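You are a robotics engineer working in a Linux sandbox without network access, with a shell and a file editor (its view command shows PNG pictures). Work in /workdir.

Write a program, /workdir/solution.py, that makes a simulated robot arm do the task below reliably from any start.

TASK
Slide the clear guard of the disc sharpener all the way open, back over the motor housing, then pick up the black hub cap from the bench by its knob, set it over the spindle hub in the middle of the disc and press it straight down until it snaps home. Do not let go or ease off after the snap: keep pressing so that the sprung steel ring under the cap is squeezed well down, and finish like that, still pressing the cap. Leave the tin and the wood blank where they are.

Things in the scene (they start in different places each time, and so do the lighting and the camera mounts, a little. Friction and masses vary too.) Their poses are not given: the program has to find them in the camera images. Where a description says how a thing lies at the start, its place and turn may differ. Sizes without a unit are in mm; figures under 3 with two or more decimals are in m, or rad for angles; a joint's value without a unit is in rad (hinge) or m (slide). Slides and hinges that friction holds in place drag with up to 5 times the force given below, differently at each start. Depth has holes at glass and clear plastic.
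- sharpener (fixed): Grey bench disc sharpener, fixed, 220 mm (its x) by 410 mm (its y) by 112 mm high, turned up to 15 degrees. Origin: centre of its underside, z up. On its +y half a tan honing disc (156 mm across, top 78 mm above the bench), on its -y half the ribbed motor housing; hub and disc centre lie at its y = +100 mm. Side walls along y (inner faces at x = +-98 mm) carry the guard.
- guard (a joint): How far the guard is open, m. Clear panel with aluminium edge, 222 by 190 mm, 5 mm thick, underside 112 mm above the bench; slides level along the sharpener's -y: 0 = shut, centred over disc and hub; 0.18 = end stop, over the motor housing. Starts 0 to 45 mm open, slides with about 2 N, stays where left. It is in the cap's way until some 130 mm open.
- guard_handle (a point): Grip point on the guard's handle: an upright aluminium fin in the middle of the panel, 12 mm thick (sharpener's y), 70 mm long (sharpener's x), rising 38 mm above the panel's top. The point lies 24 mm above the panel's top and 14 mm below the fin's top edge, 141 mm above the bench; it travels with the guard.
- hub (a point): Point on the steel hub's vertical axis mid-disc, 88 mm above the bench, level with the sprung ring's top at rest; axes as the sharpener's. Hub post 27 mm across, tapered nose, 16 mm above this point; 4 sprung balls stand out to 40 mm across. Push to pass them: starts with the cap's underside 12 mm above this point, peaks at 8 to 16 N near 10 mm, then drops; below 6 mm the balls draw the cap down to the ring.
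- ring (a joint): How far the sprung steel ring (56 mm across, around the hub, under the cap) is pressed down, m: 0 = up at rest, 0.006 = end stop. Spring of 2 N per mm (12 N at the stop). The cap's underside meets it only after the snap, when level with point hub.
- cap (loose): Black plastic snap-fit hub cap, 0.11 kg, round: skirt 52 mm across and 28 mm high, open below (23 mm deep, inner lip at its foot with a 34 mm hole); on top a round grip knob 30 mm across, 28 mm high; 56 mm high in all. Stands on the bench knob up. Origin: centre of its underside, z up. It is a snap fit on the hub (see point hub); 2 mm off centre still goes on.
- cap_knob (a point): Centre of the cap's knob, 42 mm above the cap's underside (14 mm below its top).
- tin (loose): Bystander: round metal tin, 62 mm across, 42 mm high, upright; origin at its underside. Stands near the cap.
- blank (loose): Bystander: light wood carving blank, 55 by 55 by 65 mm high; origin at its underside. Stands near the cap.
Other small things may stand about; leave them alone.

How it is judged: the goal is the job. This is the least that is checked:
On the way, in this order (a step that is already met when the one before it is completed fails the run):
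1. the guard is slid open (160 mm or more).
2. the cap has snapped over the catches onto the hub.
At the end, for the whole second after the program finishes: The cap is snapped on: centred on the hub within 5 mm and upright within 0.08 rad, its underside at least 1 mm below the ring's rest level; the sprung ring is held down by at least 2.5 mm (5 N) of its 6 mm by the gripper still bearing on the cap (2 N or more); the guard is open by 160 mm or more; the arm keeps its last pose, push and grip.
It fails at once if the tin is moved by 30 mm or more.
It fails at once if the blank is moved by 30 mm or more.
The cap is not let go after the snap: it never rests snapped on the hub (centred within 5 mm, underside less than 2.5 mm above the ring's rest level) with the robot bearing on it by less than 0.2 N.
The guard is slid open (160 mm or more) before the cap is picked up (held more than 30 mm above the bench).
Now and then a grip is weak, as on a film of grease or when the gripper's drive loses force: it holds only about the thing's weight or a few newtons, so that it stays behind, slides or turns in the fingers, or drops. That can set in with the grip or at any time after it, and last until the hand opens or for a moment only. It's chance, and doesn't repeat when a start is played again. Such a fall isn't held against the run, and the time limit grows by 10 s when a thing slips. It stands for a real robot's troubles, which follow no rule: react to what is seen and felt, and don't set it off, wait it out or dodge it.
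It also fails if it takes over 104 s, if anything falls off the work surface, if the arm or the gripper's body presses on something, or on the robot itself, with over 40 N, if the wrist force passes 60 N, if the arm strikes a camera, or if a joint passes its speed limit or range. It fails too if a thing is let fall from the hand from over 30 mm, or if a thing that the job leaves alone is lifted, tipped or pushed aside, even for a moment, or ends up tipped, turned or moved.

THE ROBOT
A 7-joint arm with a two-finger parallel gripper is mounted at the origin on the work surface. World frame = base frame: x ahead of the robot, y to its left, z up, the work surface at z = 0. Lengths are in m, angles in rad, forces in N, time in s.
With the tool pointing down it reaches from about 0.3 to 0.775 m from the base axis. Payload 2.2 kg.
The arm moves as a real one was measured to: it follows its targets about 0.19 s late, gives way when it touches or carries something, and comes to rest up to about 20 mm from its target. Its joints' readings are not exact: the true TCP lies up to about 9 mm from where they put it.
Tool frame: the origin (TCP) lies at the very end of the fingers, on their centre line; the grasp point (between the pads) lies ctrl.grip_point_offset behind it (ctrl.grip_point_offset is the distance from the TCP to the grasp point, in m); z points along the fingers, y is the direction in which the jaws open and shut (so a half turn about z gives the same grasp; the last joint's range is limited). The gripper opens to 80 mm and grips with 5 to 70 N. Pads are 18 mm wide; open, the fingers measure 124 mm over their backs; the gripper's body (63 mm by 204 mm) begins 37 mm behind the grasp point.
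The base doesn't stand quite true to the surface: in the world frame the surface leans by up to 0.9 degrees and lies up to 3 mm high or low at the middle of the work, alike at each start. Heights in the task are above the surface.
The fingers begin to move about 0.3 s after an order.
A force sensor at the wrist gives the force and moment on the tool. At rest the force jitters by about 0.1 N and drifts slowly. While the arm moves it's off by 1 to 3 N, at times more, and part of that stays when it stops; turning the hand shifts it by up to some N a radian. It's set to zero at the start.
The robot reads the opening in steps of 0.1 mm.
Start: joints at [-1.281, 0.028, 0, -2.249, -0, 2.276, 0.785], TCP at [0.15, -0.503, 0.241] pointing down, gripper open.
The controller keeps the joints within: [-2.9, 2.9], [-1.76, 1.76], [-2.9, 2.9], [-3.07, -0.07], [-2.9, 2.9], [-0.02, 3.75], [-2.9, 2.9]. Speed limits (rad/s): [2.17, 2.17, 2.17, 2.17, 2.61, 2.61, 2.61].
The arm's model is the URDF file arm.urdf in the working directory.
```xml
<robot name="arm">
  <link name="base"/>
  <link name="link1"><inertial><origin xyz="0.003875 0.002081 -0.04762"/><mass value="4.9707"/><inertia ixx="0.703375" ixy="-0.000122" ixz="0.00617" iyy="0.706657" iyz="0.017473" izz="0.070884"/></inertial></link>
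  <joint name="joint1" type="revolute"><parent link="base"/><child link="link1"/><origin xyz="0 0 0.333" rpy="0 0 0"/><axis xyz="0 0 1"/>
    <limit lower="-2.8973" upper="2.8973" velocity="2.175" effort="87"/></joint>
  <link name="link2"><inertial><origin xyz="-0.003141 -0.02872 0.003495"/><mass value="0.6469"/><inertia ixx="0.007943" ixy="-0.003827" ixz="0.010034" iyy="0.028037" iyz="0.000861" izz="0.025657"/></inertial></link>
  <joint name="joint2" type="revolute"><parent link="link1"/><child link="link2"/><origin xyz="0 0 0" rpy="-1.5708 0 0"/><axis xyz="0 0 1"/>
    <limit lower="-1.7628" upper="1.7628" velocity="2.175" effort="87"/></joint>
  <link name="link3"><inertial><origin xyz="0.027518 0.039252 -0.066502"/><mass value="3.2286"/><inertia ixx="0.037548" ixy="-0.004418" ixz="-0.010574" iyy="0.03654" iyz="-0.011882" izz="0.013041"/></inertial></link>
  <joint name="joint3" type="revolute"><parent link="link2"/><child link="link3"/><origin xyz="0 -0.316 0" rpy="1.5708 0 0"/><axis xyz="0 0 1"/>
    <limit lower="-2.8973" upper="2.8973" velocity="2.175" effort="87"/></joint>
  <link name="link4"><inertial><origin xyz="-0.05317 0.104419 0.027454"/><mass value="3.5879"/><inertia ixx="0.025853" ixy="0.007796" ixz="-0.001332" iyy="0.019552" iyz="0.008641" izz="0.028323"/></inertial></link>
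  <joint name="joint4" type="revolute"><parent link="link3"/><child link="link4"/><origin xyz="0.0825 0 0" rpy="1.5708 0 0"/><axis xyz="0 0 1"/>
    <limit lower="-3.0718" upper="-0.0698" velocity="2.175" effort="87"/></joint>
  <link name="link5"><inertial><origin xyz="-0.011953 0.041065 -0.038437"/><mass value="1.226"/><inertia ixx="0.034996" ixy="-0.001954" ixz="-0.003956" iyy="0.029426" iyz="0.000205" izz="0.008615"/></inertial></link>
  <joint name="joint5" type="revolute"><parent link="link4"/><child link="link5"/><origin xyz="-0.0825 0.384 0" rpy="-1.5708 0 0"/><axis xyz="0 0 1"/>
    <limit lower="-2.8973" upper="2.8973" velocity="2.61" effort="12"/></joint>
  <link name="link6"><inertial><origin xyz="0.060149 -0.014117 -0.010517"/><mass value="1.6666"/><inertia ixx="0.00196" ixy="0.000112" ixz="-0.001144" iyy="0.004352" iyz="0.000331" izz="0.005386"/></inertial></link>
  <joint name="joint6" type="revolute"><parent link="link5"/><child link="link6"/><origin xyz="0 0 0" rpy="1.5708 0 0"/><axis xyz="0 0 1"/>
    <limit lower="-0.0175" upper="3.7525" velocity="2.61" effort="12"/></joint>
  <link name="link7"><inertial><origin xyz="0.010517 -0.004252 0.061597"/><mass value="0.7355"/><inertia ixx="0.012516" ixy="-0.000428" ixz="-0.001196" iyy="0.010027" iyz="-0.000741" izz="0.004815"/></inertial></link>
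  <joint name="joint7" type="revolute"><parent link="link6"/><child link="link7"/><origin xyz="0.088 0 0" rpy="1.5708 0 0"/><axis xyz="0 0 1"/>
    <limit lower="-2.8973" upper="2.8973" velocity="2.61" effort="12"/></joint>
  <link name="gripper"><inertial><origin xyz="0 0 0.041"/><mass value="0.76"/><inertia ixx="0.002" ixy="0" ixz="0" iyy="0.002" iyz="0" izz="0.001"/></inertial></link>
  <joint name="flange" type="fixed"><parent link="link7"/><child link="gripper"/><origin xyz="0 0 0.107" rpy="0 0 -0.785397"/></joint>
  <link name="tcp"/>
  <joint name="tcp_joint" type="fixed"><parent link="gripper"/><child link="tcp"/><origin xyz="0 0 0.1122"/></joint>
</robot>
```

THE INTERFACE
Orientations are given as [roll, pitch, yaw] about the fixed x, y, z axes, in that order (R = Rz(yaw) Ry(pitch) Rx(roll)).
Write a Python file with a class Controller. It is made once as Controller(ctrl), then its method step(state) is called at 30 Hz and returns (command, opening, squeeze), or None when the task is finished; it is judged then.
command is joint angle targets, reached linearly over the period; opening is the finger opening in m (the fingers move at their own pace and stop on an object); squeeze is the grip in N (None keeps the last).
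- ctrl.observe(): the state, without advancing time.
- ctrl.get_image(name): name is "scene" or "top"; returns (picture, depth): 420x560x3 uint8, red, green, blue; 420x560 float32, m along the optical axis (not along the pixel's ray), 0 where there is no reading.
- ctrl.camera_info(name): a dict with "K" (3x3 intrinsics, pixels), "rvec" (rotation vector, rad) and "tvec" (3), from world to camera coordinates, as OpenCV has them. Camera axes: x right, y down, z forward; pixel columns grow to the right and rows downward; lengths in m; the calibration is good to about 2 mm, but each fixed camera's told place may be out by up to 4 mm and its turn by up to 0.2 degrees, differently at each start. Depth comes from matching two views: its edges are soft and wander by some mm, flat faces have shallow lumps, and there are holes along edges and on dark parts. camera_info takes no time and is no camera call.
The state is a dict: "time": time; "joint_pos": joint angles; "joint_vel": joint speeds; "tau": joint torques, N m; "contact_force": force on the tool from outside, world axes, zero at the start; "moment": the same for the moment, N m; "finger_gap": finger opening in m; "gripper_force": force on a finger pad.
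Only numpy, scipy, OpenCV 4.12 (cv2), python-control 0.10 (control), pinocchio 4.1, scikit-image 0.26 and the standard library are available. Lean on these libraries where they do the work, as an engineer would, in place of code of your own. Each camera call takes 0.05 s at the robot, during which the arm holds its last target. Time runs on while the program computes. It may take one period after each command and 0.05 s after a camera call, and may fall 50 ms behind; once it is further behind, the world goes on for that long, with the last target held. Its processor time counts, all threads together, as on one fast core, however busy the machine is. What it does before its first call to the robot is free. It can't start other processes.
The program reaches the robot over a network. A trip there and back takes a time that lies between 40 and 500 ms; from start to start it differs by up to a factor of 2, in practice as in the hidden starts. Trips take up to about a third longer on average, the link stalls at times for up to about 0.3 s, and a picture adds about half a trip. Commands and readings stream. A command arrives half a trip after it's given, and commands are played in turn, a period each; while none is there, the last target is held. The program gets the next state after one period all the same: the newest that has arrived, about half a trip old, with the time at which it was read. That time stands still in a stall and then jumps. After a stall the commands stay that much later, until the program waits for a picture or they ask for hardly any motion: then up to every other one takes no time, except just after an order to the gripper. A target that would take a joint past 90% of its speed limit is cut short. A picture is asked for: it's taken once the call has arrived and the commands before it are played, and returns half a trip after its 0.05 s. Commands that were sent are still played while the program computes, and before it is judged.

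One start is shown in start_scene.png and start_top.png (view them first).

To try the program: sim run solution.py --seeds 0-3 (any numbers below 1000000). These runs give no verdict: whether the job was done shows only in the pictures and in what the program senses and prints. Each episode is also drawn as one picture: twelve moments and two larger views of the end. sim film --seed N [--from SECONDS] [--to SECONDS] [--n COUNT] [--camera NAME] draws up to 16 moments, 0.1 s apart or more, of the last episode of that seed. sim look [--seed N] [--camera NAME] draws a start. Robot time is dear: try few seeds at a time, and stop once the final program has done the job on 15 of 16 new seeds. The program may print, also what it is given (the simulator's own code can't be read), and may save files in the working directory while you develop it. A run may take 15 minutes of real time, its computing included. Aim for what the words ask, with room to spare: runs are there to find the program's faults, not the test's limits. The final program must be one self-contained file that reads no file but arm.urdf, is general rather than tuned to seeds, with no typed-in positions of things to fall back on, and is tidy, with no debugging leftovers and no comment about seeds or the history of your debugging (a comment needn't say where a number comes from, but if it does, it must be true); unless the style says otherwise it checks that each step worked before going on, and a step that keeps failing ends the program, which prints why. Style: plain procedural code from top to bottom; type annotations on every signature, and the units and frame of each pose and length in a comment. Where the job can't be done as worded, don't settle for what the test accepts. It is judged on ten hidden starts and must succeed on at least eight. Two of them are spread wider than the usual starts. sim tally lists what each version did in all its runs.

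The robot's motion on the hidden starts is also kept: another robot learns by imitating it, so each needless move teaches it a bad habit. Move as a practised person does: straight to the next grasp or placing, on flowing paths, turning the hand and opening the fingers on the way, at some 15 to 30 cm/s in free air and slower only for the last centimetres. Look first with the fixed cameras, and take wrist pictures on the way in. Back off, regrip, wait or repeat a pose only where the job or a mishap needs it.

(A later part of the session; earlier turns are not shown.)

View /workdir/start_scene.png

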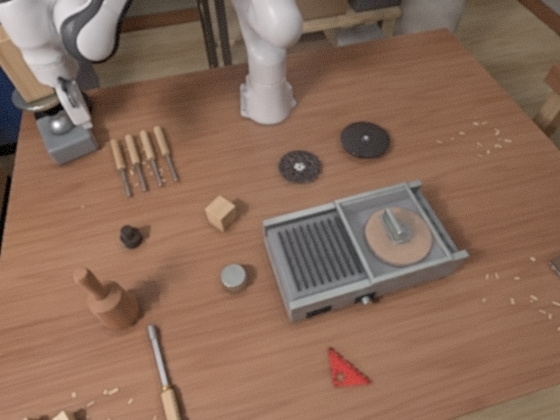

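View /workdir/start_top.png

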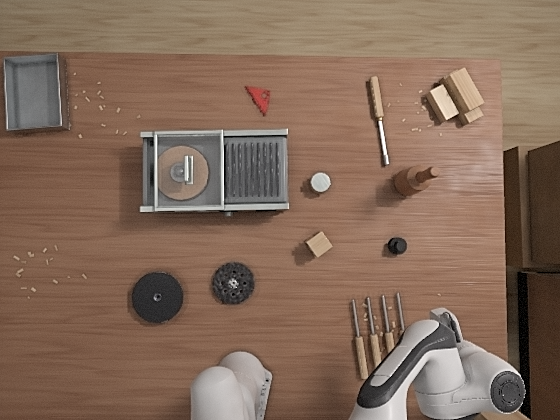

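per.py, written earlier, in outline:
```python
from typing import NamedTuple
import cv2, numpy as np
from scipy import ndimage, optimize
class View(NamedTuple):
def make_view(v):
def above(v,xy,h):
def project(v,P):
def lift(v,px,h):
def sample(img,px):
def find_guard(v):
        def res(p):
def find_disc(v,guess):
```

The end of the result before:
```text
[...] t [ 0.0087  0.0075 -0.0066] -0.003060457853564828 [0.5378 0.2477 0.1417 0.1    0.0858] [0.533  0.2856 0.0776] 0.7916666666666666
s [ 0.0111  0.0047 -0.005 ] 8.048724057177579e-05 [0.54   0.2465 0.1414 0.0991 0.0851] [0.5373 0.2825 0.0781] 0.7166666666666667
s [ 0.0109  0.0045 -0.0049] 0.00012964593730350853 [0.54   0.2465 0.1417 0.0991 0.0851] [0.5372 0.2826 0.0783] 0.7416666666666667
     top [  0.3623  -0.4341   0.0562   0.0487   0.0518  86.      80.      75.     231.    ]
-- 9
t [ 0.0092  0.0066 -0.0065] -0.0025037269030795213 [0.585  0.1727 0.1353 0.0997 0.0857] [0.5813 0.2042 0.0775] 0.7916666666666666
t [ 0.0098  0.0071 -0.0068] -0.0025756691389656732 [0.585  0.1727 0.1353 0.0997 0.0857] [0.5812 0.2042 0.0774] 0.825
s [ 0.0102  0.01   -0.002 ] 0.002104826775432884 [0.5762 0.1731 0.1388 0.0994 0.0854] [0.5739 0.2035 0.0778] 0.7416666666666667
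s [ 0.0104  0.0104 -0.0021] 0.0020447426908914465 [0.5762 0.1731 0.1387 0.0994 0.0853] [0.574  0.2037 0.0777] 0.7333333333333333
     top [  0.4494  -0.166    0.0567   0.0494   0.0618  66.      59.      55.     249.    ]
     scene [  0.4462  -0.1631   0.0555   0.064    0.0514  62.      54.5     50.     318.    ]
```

```bash
cd /workdir; cat > kin.py <<'E'
import numpy as np, pinocchio as pin
M=pin.buildModelFromUrdf('arm.urdf');DD=M.createData();TCP=M.getFrameId('tcp')
def fk(q):
    pin.framesForwardKinematics(M,DD,np.array(q,float));T=DD.oMf[TCP];return T.translation.copy(),T.rotation.copy()
def jac(q): return pin.computeFrameJacobian(M,DD,np.array(q,float),TCP,pin.LOCAL_WORLD_ALIGNED).copy()
def ik(q,p,yaw):
    q=q.copy();R=pin.rpy.rpyToMatrix(np.pi,0,yaw);free=[0,1,3,4,5,6]
    for _ in range(5):
        a,b=fk(q);e=np.r_[p-a,pin.log3(R@b.T)];q[free]+=np.linalg.solve(jac(q)[:,free],e)
    return q
E
cat kin.py > ex1.py; cat >> ex1.py <<'E'
import pickle,time
class Controller:
    def __init__(s,c): s.c=c;s.log=[];s.pics=[];s.g=s.run()
    def step(s,st):
        s.st=st;r=next(s.g,None)
        if r is None:
            f='data/e%d.pkl'%time.time_ns();pickle.dump((s.log,s.pics),open(f,'wb'));print(f);return None
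        s.log.append((st,r[0].copy(),r[1]));return r
    def go(s,x,T):
        x0=s.x.copy();x=np.array(x);n=int(T*30)
        for i in range(1,n+1):
            u=i/n;u=u**3*(10-15*u+6*u*u);s.x=x0+(x-x0)*u;s.q=ik(s.q,s.x[:3],s.x[3]);yield s.q,s.o,30
    def pic(s):
        d={n:(s.c.get_image(n),s.c.camera_info(n)) for n in('scene','top')};d['st']=s.c.observe();s.pics.append(d)
    def run(s):
        s.q=np.array([-1.281,0.028,0,-2.249,0,2.276,0.785]);p,R=fk(s.q);s.x=np.r_[p,np.arctan2(R[1,0],R[0,0])];s.o=.08;print(s.x)
        s.pic()
        yield from s.go([.42,-.2,.28,-.5],2)
        s.o=.05
        for x in ([.56,.22,.2,0],[.56,.04,.2,0],[.5,-.3,.13,0],[.5,-.3,.25,0],[.56,.22,.2,-.8]):
            yield from s.go(x,2);yield from s.go(x,1)
            if x[2]<.25:s.pic()
        for d in ([.015,0,0,0],[-.015,0,0,0],[0,.015,0,0],[0,-.015,0,0],[0,0,.015,0],[0,0,-.015,0]):
            yield from s.go(s.x+d,1);yield from s.go(s.x,.5)
E
sim run ex1.py --seeds 0-2
```

```text
seed 0: ran (31.62 s)
  peaks (forces smoothed over 0.04 s; joint_speed as a share of its limit): {'wrist_N': 1.4, 'joint_speed': 0.64}
  printed:
    [ 0.14996644 -0.50290902  0.24085027 -1.2806032 ]
    data/e1799216487946982361.pkl
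seed 1: ran (31.58 s)
  peaks (forces smoothed over 0.04 s; joint_speed as a share of its limit): {'wrist_N': 1.39, 'joint_speed': 0.64}
  printed:
    [ 0.14996644 -0.50290902  0.24085027 -1.2806032 ]
    data/e1799216488603905543.pkl
seed 2: ran (30.22 s)
  peaks (forces smoothed over 0.04 s; joint_speed as a share of its limit): {'wrist_N': 2.11, 'joint_speed': 0.66}
  printed:
    [ 0.14996644 -0.50290902  0.24085027 -1.2806032 ]
    data/e1799216487300591039.pkl
seed 0 drawn, picture: /workdir/pics/film_13_0.png
seed 1 drawn, picture: /workdir/pics/film_13_1.png
seed 2 drawn, picture: /workdir/pics/film_13_2.png
3 run
```

```bash
cd /workdir; mv data/e1799216487946982361.pkl data/e0.pkl; mv data/e1799216488603905543.pkl data/e1.pkl; mv data/e1799216487300591039.pkl data/e2.pkl; python3 -c "import matplotlib; print(matplotlib.__version__)"
cat > plot.py <<'E'
import numpy as np,cv2
COL=[(0,0,220),(0,160,0),(220,0,0),(0,160,200),(200,0,200),(160,160,0),(0,0,0)]
def plot(panels,fn,W=1600,H=230):
    out=[];t0=min(p[1][0] for p in panels);t1=max(p[1][-1] for p in panels)
    for name,t,Y in panels:
        Y=np.array(Y).reshape(len(t),-1);im=np.full((H,W,3),255,'u1');lo,hi=np.nanmin(Y),np.nanmax(Y)+1e-9
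        X=lambda t:50+(np.array(t)-t0)/(t1-t0)*(W-60);F=lambda y:H-12-(y-lo)/(hi-lo)*(H-24)
        st=10**np.floor(np.log10((hi-lo)/3));st*=1 if (hi-lo)/st<8 else 2 if (hi-lo)/st<16 else 5
        for y in np.arange(np.ceil(lo/st),hi/st)*st:
            cv2.line(im,(50,int(F(y))),(W,int(F(y))),(225,)*3);cv2.putText(im,'%.4g'%y,(0,int(F(y))+4),0,.4,(0,0,0))
        for x in np.arange(np.ceil(t0),t1):
            cv2.line(im,(int(X(x)),0),(int(X(x)),H),(225,)*3);cv2.putText(im,'%d'%x,(int(X(x)),H-2),0,.4,(0,0,0))
        for k in range(Y.shape[1]): cv2.polylines(im,[np.c_[X(t),F(Y[:,k])].astype('i4')],False,COL[k],1,cv2.LINE_AA)
        cv2.putText(im,name,(60,15),0,.5,(0,0,0));im[-1]=0;out.append(im)
    cv2.imwrite(fn,np.vstack(out))
E
cat > a1.py <<'E'
import pickle;from kin import *;from plot import *
np.set_printoptions(precision=1,suppress=True,linewidth=200)
for s in (1,2,0):
    L,pics=pickle.load(open(f'data/e{s}.pkl','rb'))
    t=np.arange(len(L))/30;ts=np.array([l[0]['time'] for l in L]);q=np.array([l[0]['joint_pos'] for l in L]);c=np.array([l[1] for l in L])
    p=np.array([fk(x)[0] for x in q]);pc=np.array([fk(x)[0] for x in c]);rot=np.array([pin.log3(fk(a)[1]@fk(b)[1].T) for a,b in zip(q,c)])
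    for i in [149,239,329,419,509]+list(range(554,len(L),45)): print(i,(q-c)[i]*1e3,(p-pc)[i]*1e3,rot[i]*1e3,L[i][0]['contact_force'])
plot([('q-c',t,np.clip((q-c)*1e3,-40,40)),('p-pc',t,np.clip((p-pc)*1e3,-25,25)),('rot',t,np.clip(rot*1e3,-50,50)),('F',t,[l[0]['contact_force'] for l in L]),('ts-t',t,ts-t),('small',t[500:],np.c_[p-pc[-1],pc-pc[-1]][500:]*1e3)],'pics/p.png')
import per
rows=[]
for n in('scene','top'):
  r=[]
  for d in pics[1:]:
    v=per.make_view(d[n]);u=per.project(v,fk(d['st']['joint_pos'])[0]);im=cv2.getRectSubPix(d[n][0][0],(110,110),tuple(np.round(u)+.5));im=cv2.resize(im,None,fx=4,fy=4,interpolation=cv2.INTER_CUBIC);cv2.circle(im,(218,218),2,(255,0,0));r.append(im[...,::-1])
  rows.append(np.hstack(r))
  r=[]
  for d in pics[1:]:
    v=per.make_view(d[n]);p=fk(d['st']['joint_pos'])[0];u=per.project(v,p);z=v.points[...,2]-p[2]
    c=cv2.applyColorMap(np.clip((np.nan_to_num(z)+.03)/.2*255,0,255).astype('u1'),cv2.COLORMAP_TURBO);c[np.isnan(z)]=0
    r.append(cv2.resize(cv2.getRectSubPix(c,(110,110),tuple(np.round(u)+.5)),None,fx=4,fy=4,interpolation=0))
  rows.append(np.hstack(r))
cv2.imwrite('pics/h.png',np.vstack(rows))
E
python3 a1.py
```

View /workdir/pics/p.png

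View /workdir/pics/h.png

```text
3.11.2
149 [ -5.1   2.2   2.9 -15.9  -0.   21.8 -17.6] [-1.5 -1.9 -6.2] [ 2.2 -3.3 15.3] [0.8 3.6 0.4]
239 [  6.1  37.3  -3.8  35.2  -0.  -21.7  15.7] [ 5.1  1.7 -8.2] [ -2.8  23.6 -13.2] [1.  3.5 0.1]
329 [ 6.9 -0.1 -5.7 -8.2 -0.  -6.2 14.9] [-4.2  3.  -3.6] [  5.4  13.3 -13.3] [1.  3.3 0.2]
419 [ 6.9 19.8 -5.7 -4.7  0.  33.5 14.7] [  3.6  -1.4 -10.7] [ -5.5  -7.2 -13.4] [0.8 3.1 0.1]
509 [ -4.6   1.2   3.3 -16.1  -0.   17.6 -22. ] [-2.5 -1.7 -6.1] [ 1.  -0.  20.6] [ 0.7  1.1 -0.2]
554 [  4.   -2.   -2.4 -23.1  -0.   31.6 -13. ] [-2.5  0.1 -6. ] [  2.9 -10.   14.8] [0.9 1.3 0.3]
599 [ -4.1  35.9  -2.4  26.    0.   10.7 -21.9] [ 9.  -0.8 -9.7] [-0.5 -0.9 15.5] [1.2 1.5 0.1]
644 [ -3.5  20.8  -2.4   3.2  -0.   18.3 -24.4] [ 3.7 -2.4 -9.7] [-0.5 -1.  18.7] [1.  1.4 0. ]
689 [ 4.1 35.9 -2.5 26.  -0.  10.7 -1.4] [ 7.2  3.8 -9.7] [-0.5 -1.   3.1] [1.  1.2 0.2]
734 [ 4.  30.8 -2.5 15.  -0.  22.8 -1.5] [  6.4   3.5 -10.1] [ 1.8 -6.8  3.1] [1.2 0.9 0. ]
779 [  4.1  12.6  -2.5  12.4  -0.  -10.2  -1.4] [ 0.8  1.3 -3.2] [-4.5  9.4  3.1] [1.  1.2 0. ]
149 [ -5.2   2.2   3.1 -15.8   0.   21.8 -17.6] [-1.5 -1.9 -6.2] [ 2.2 -3.2 15.3] [-0.1  1.1  0.1]
239 [  6.2  37.3  -3.8  35.2   0.  -21.8  15.7] [ 5.1  1.7 -8.2] [ -2.7  23.7 -13.2] [0. 1. 0.]
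329 [ 6.9 -0.1 -5.7 -8.2 -0.  -6.2 14.8] [-4.2  3.  -3.7] [  5.5  13.3 -13.3] [0.1 0.8 0. ]
419 [ 6.9 20.1 -5.7 -4.8  0.  33.8 14.7] [  3.6  -1.4 -10.9] [ -5.5  -7.1 -13.4] [-0.1  1.2  0.3]
509 [ -4.1   1.4   3.1 -15.9  -0.   17.7 -21.8] [-2.5 -1.6 -6.1] [ 1.  -0.1 20.6] [ 0.2  0.6 -0. ]
554 [  4.   -1.6  -2.4 -22.6  -0.   31.3 -12.9] [-2.4  0.1 -6. ] [ 2.9 -9.9 14.6] [0.  0.6 0.1]
599 [ -4.1  36.   -2.4  26.   -0.   10.7 -21.8] [ 9.  -0.7 -9.7] [-0.5 -1.  15.4] [-0. -0.  0.]
644 [ -3.5  20.8  -2.4   3.3  -0.   18.4 -24.4] [ 3.7 -2.4 -9.7] [-0.4 -1.  18.7] [0.2 0.5 0.5]
689 [ 4.7 36.  -2.5 26.  -0.  10.7 -1.4] [ 7.1  4.2 -9.7] [-0.5 -1.   3.8] [-0.   0.4  0.3]
734 [ 4.7 30.9 -2.5 15.  -0.  22.7 -1.5] [  6.2   3.8 -10.1] [ 1.8 -6.6  3.7] [0.1 0.2 0.1]
779 [  4.7  12.7  -2.6  12.4  -0.  -10.2  -1.5] [ 0.6  1.6 -3.2] [-4.5  9.4  3.7] [0.4 0.1 0.1]
149 [ -5.1   2.1   3.  -15.9  -0.   21.8 -17.6] [-1.5 -1.9 -6.2] [ 2.2 -3.3 15.4] [-4.5 -2.1  0.1]
239 [  6.1  37.3  -3.8  35.3  -0.  -21.7  15.7] [ 5.1  1.7 -8.1] [ -2.8  23.6 -13.3] [-4.3 -1.8  0. ]
329 [ 6.9 -0.1 -5.7 -8.2 -0.  -6.2 14.9] [-4.2  3.  -3.7] [  5.4  13.4 -13.4] [-4.1 -1.9  0.1]
419 [ 6.8 20.  -5.7 -4.8 -0.  33.7 14.7] [  3.6  -1.4 -10.8] [ -5.5  -7.1 -13.5] [-4.2 -1.8 -0.3]
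509 [ -4.    1.4   3.  -15.9  -0.   17.6 -21.8] [-2.5 -1.6 -6.1] [ 0.9 -0.  20.6] [-1.8  0.2  0.3]
554 [  4.   -1.8  -2.4 -23.   -0.   31.6 -12.8] [-2.4  0.1 -6. ] [  2.9 -10.   14.5] [-1.9  0.3 -0. ]
599 [ -4.1  36.   -2.4  26.    0.   10.7 -21.8] [ 9.  -0.8 -9.7] [-0.5 -0.9 15.4] [-2.   0.  -0.3]
644 [ -3.5  20.9  -2.4   3.2  -0.   18.4 -24.4] [ 3.7 -2.4 -9.7] [-0.5 -1.  18.7] [-2.1  0.2  0.3]
689 [ 4.1 36.  -2.5 26.  -0.  10.7 -1.4] [ 7.2  3.9 -9.7] [-0.5 -1.   3.2] [-2.  -0.1 -0.1]
734 [ 4.1 31.2 -2.5 15.  -0.  23.1 -1.4] [  6.4   3.5 -10.3] [ 1.8 -6.7  3.1] [-2.1  0.2  0.4]
779 [  4.   12.6  -2.5  12.4   0.  -10.2  -1.4] [ 0.8  1.3 -3.2] [-4.5  9.4  3.1] [-2.   0.2  0. ]
```

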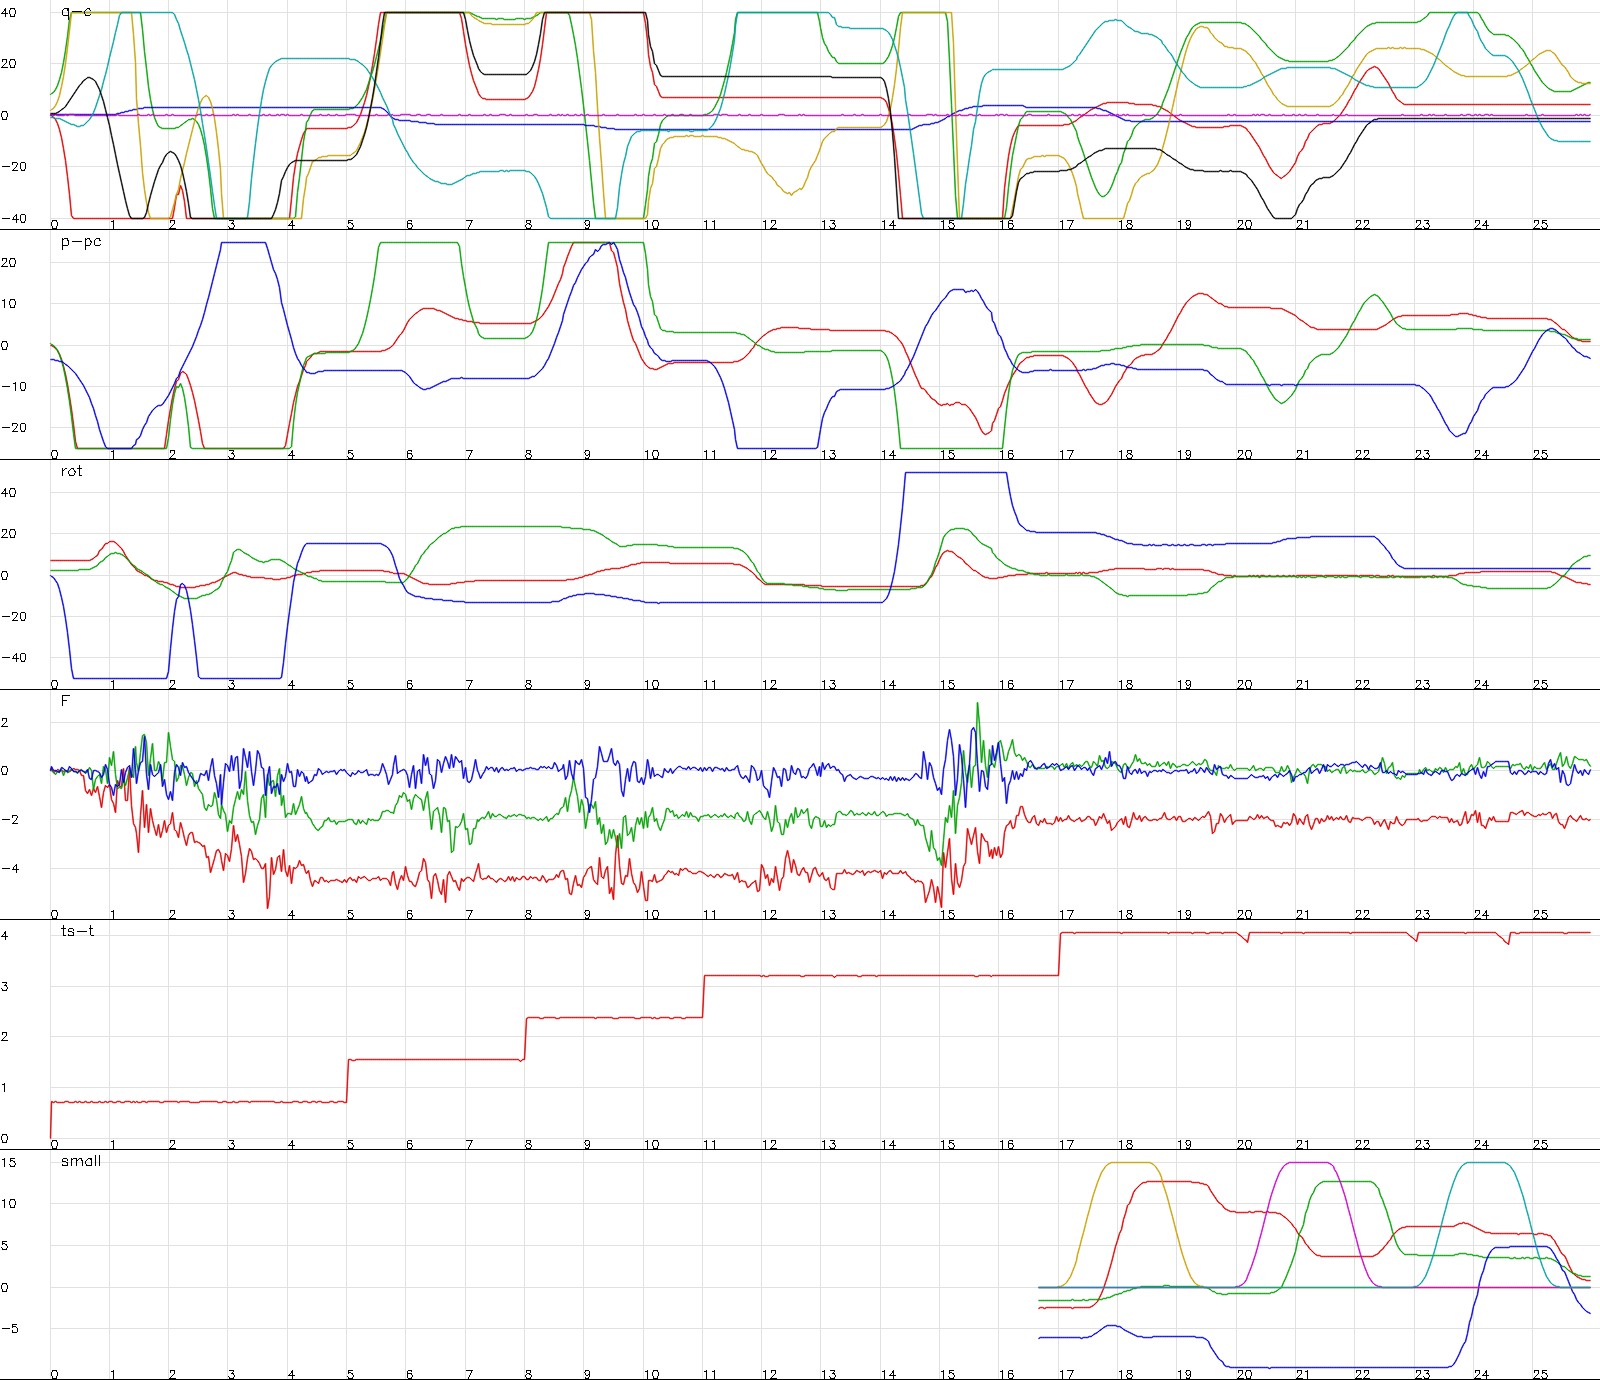

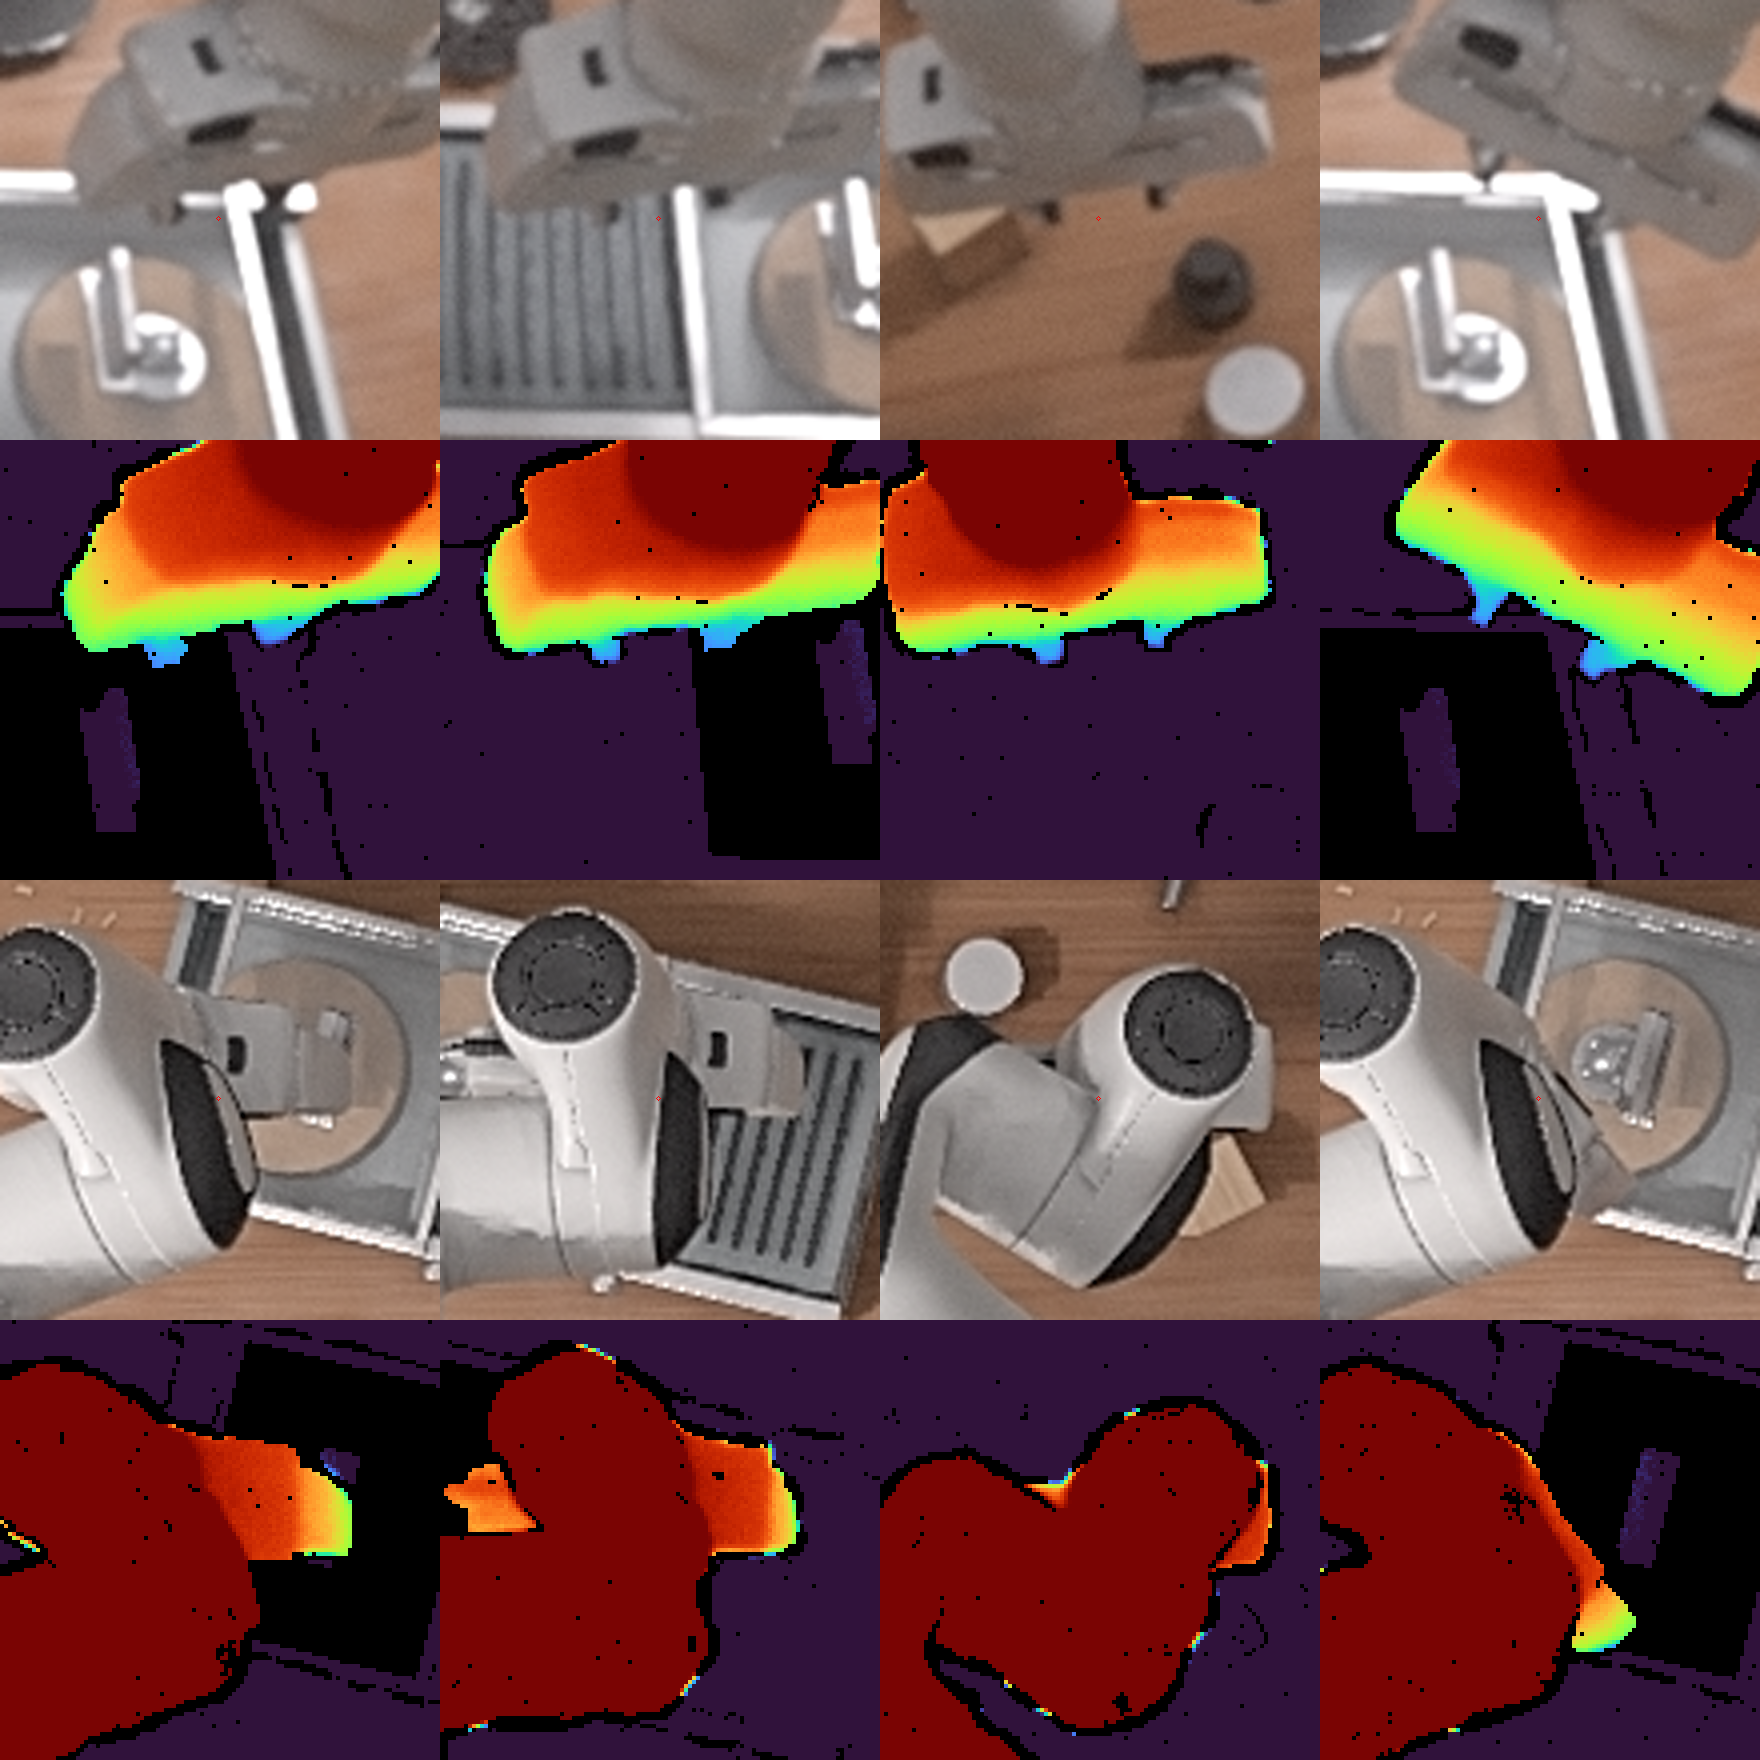

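```bash
cd /workdir; cat > a2.py <<'E'
import pickle;from kin import *
import matplotlib;matplotlib.use('Agg');import matplotlib.pyplot as plt
from scipy.signal import savgol_filter
np.set_printoptions(precision=2,suppress=True,linewidth=200)
L,pics=pickle.load(open(f'data/e0.pkl','rb'))
ts=np.array([l[0]['time'] for l in L]);q=np.array([l[0]['joint_pos'] for l in L]);c=np.array([l[1] for l in L]);dq=np.array([l[0]['joint_vel'] for l in L]);tau=np.array([l[0]['tau'] for l in L])
Kq=np.diag([40,30,50,25,35,25,10.]);Kx=np.diag([750,750,750,15,15,15.]);Dq=np.diag([4,6,5,5,3,2,1.]);Dx=np.diag([37,37,37,2,2,2.])
g=np.array([pin.computeGeneralizedGravity(M,DD,x).copy() for x in q])
for i in [0,149,239,329,419,509]+list(range(554,len(L),45)):
    J=jac(q[i]);print(i,(Kq+J.T@Kx@J)@(c[i]-q[i]),tau[i]-g[i])
fig,ax=plt.subplots(7,1,figsize=(18,16));t=np.arange(len(q))/30
ddq=savgol_filter(dq,7,2,deriv=1,delta=1/30,axis=0)
for d in (10,11,12):
    r=[]
    for i in range(len(q)):
        J=jac(q[i]);r.append((Kq+J.T@Kx@J)@(c[max(i-d,0)]-q[i])-(Dq+J.T@Dx@J)@dq[i]-pin.rnea(M,DD,q[i],dq[i],ddq[i])+g[i])
    r=np.array(r)
    for k in range(7): ax[k].plot(t,r[:,k],label=str(d))
for k in range(7): ax[k].plot(t,(tau-g)[:,k],'k');ax[k].plot(t,dq[:,k]*5,'m--');ax[k].grid();ax[k].set_ylim(-4,4)
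ax[0].legend();plt.tight_layout();plt.savefig('pics/p.png',dpi=90)
E
python3 a2.py
```

View /workdir/pics/p.png

```text
0 [ 0.01 -1.78  0.    1.3  -0.    0.42 -0.01] [-0.33 -1.   -0.31  0.61 -0.    0.16 -0.08]
149 [ 0.52 -2.99  0.19  2.98  0.24  0.16  0.41] [ 0.19 -1.62 -0.1   1.41  0.16 -0.39  0.32]
239 [-0.59 -4.45 -0.17  0.4  -0.22  0.57 -0.36] [-0.59 -3.36 -0.12 -0.41 -0.15  0.73 -0.44]
329 [-0.26 -2.59  0.28  3.31 -0.16  1.46 -0.35] [-0.64 -1.16  0.02  1.26 -0.16  0.57 -0.45]
419 [-0.34 -4.96  0.21  2.53 -0.16 -0.84 -0.35] [-0.59 -3.04  0.05  1.44 -0.15 -0.79 -0.44]
509 [ 0.1  -3.08 -0.19  3.27  0.24  0.44  0.53] [-0.09 -1.66 -0.34  1.55  0.23 -0.18  0.45]
554 [-0.79 -2.79 -0.51  3.08  0.09 -0.16  0.35] [-0.71 -1.49 -0.34  1.56  0.18 -0.65  0.26]
599 [ 1.76 -4.73  1.77  0.03  0.48 -0.94  0.45] [ 0.77 -3.51  0.77 -0.2   0.23 -0.35  0.36]
644 [ 1.52 -4.81  1.55  2.3   0.48 -0.22  0.53] [ 0.59 -3.1   0.64  1.03  0.25 -0.31  0.42]
689 [-0.65 -4.72 -0.36  0.02 -0.03 -0.94  0.06] [-0.49 -3.5  -0.13 -0.19  0.07 -0.35 -0.03]
734 [-0.63 -4.89 -0.35  0.75 -0.03 -1.15  0.06] [-0.53 -3.28 -0.16  0.24  0.06 -0.67 -0.02]
779 [-0.62 -1.85 -0.33  0.51 -0.03  0.42  0.06] [-0.56 -1.51 -0.2  -0.09  0.06  0.37 -0.02]
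```

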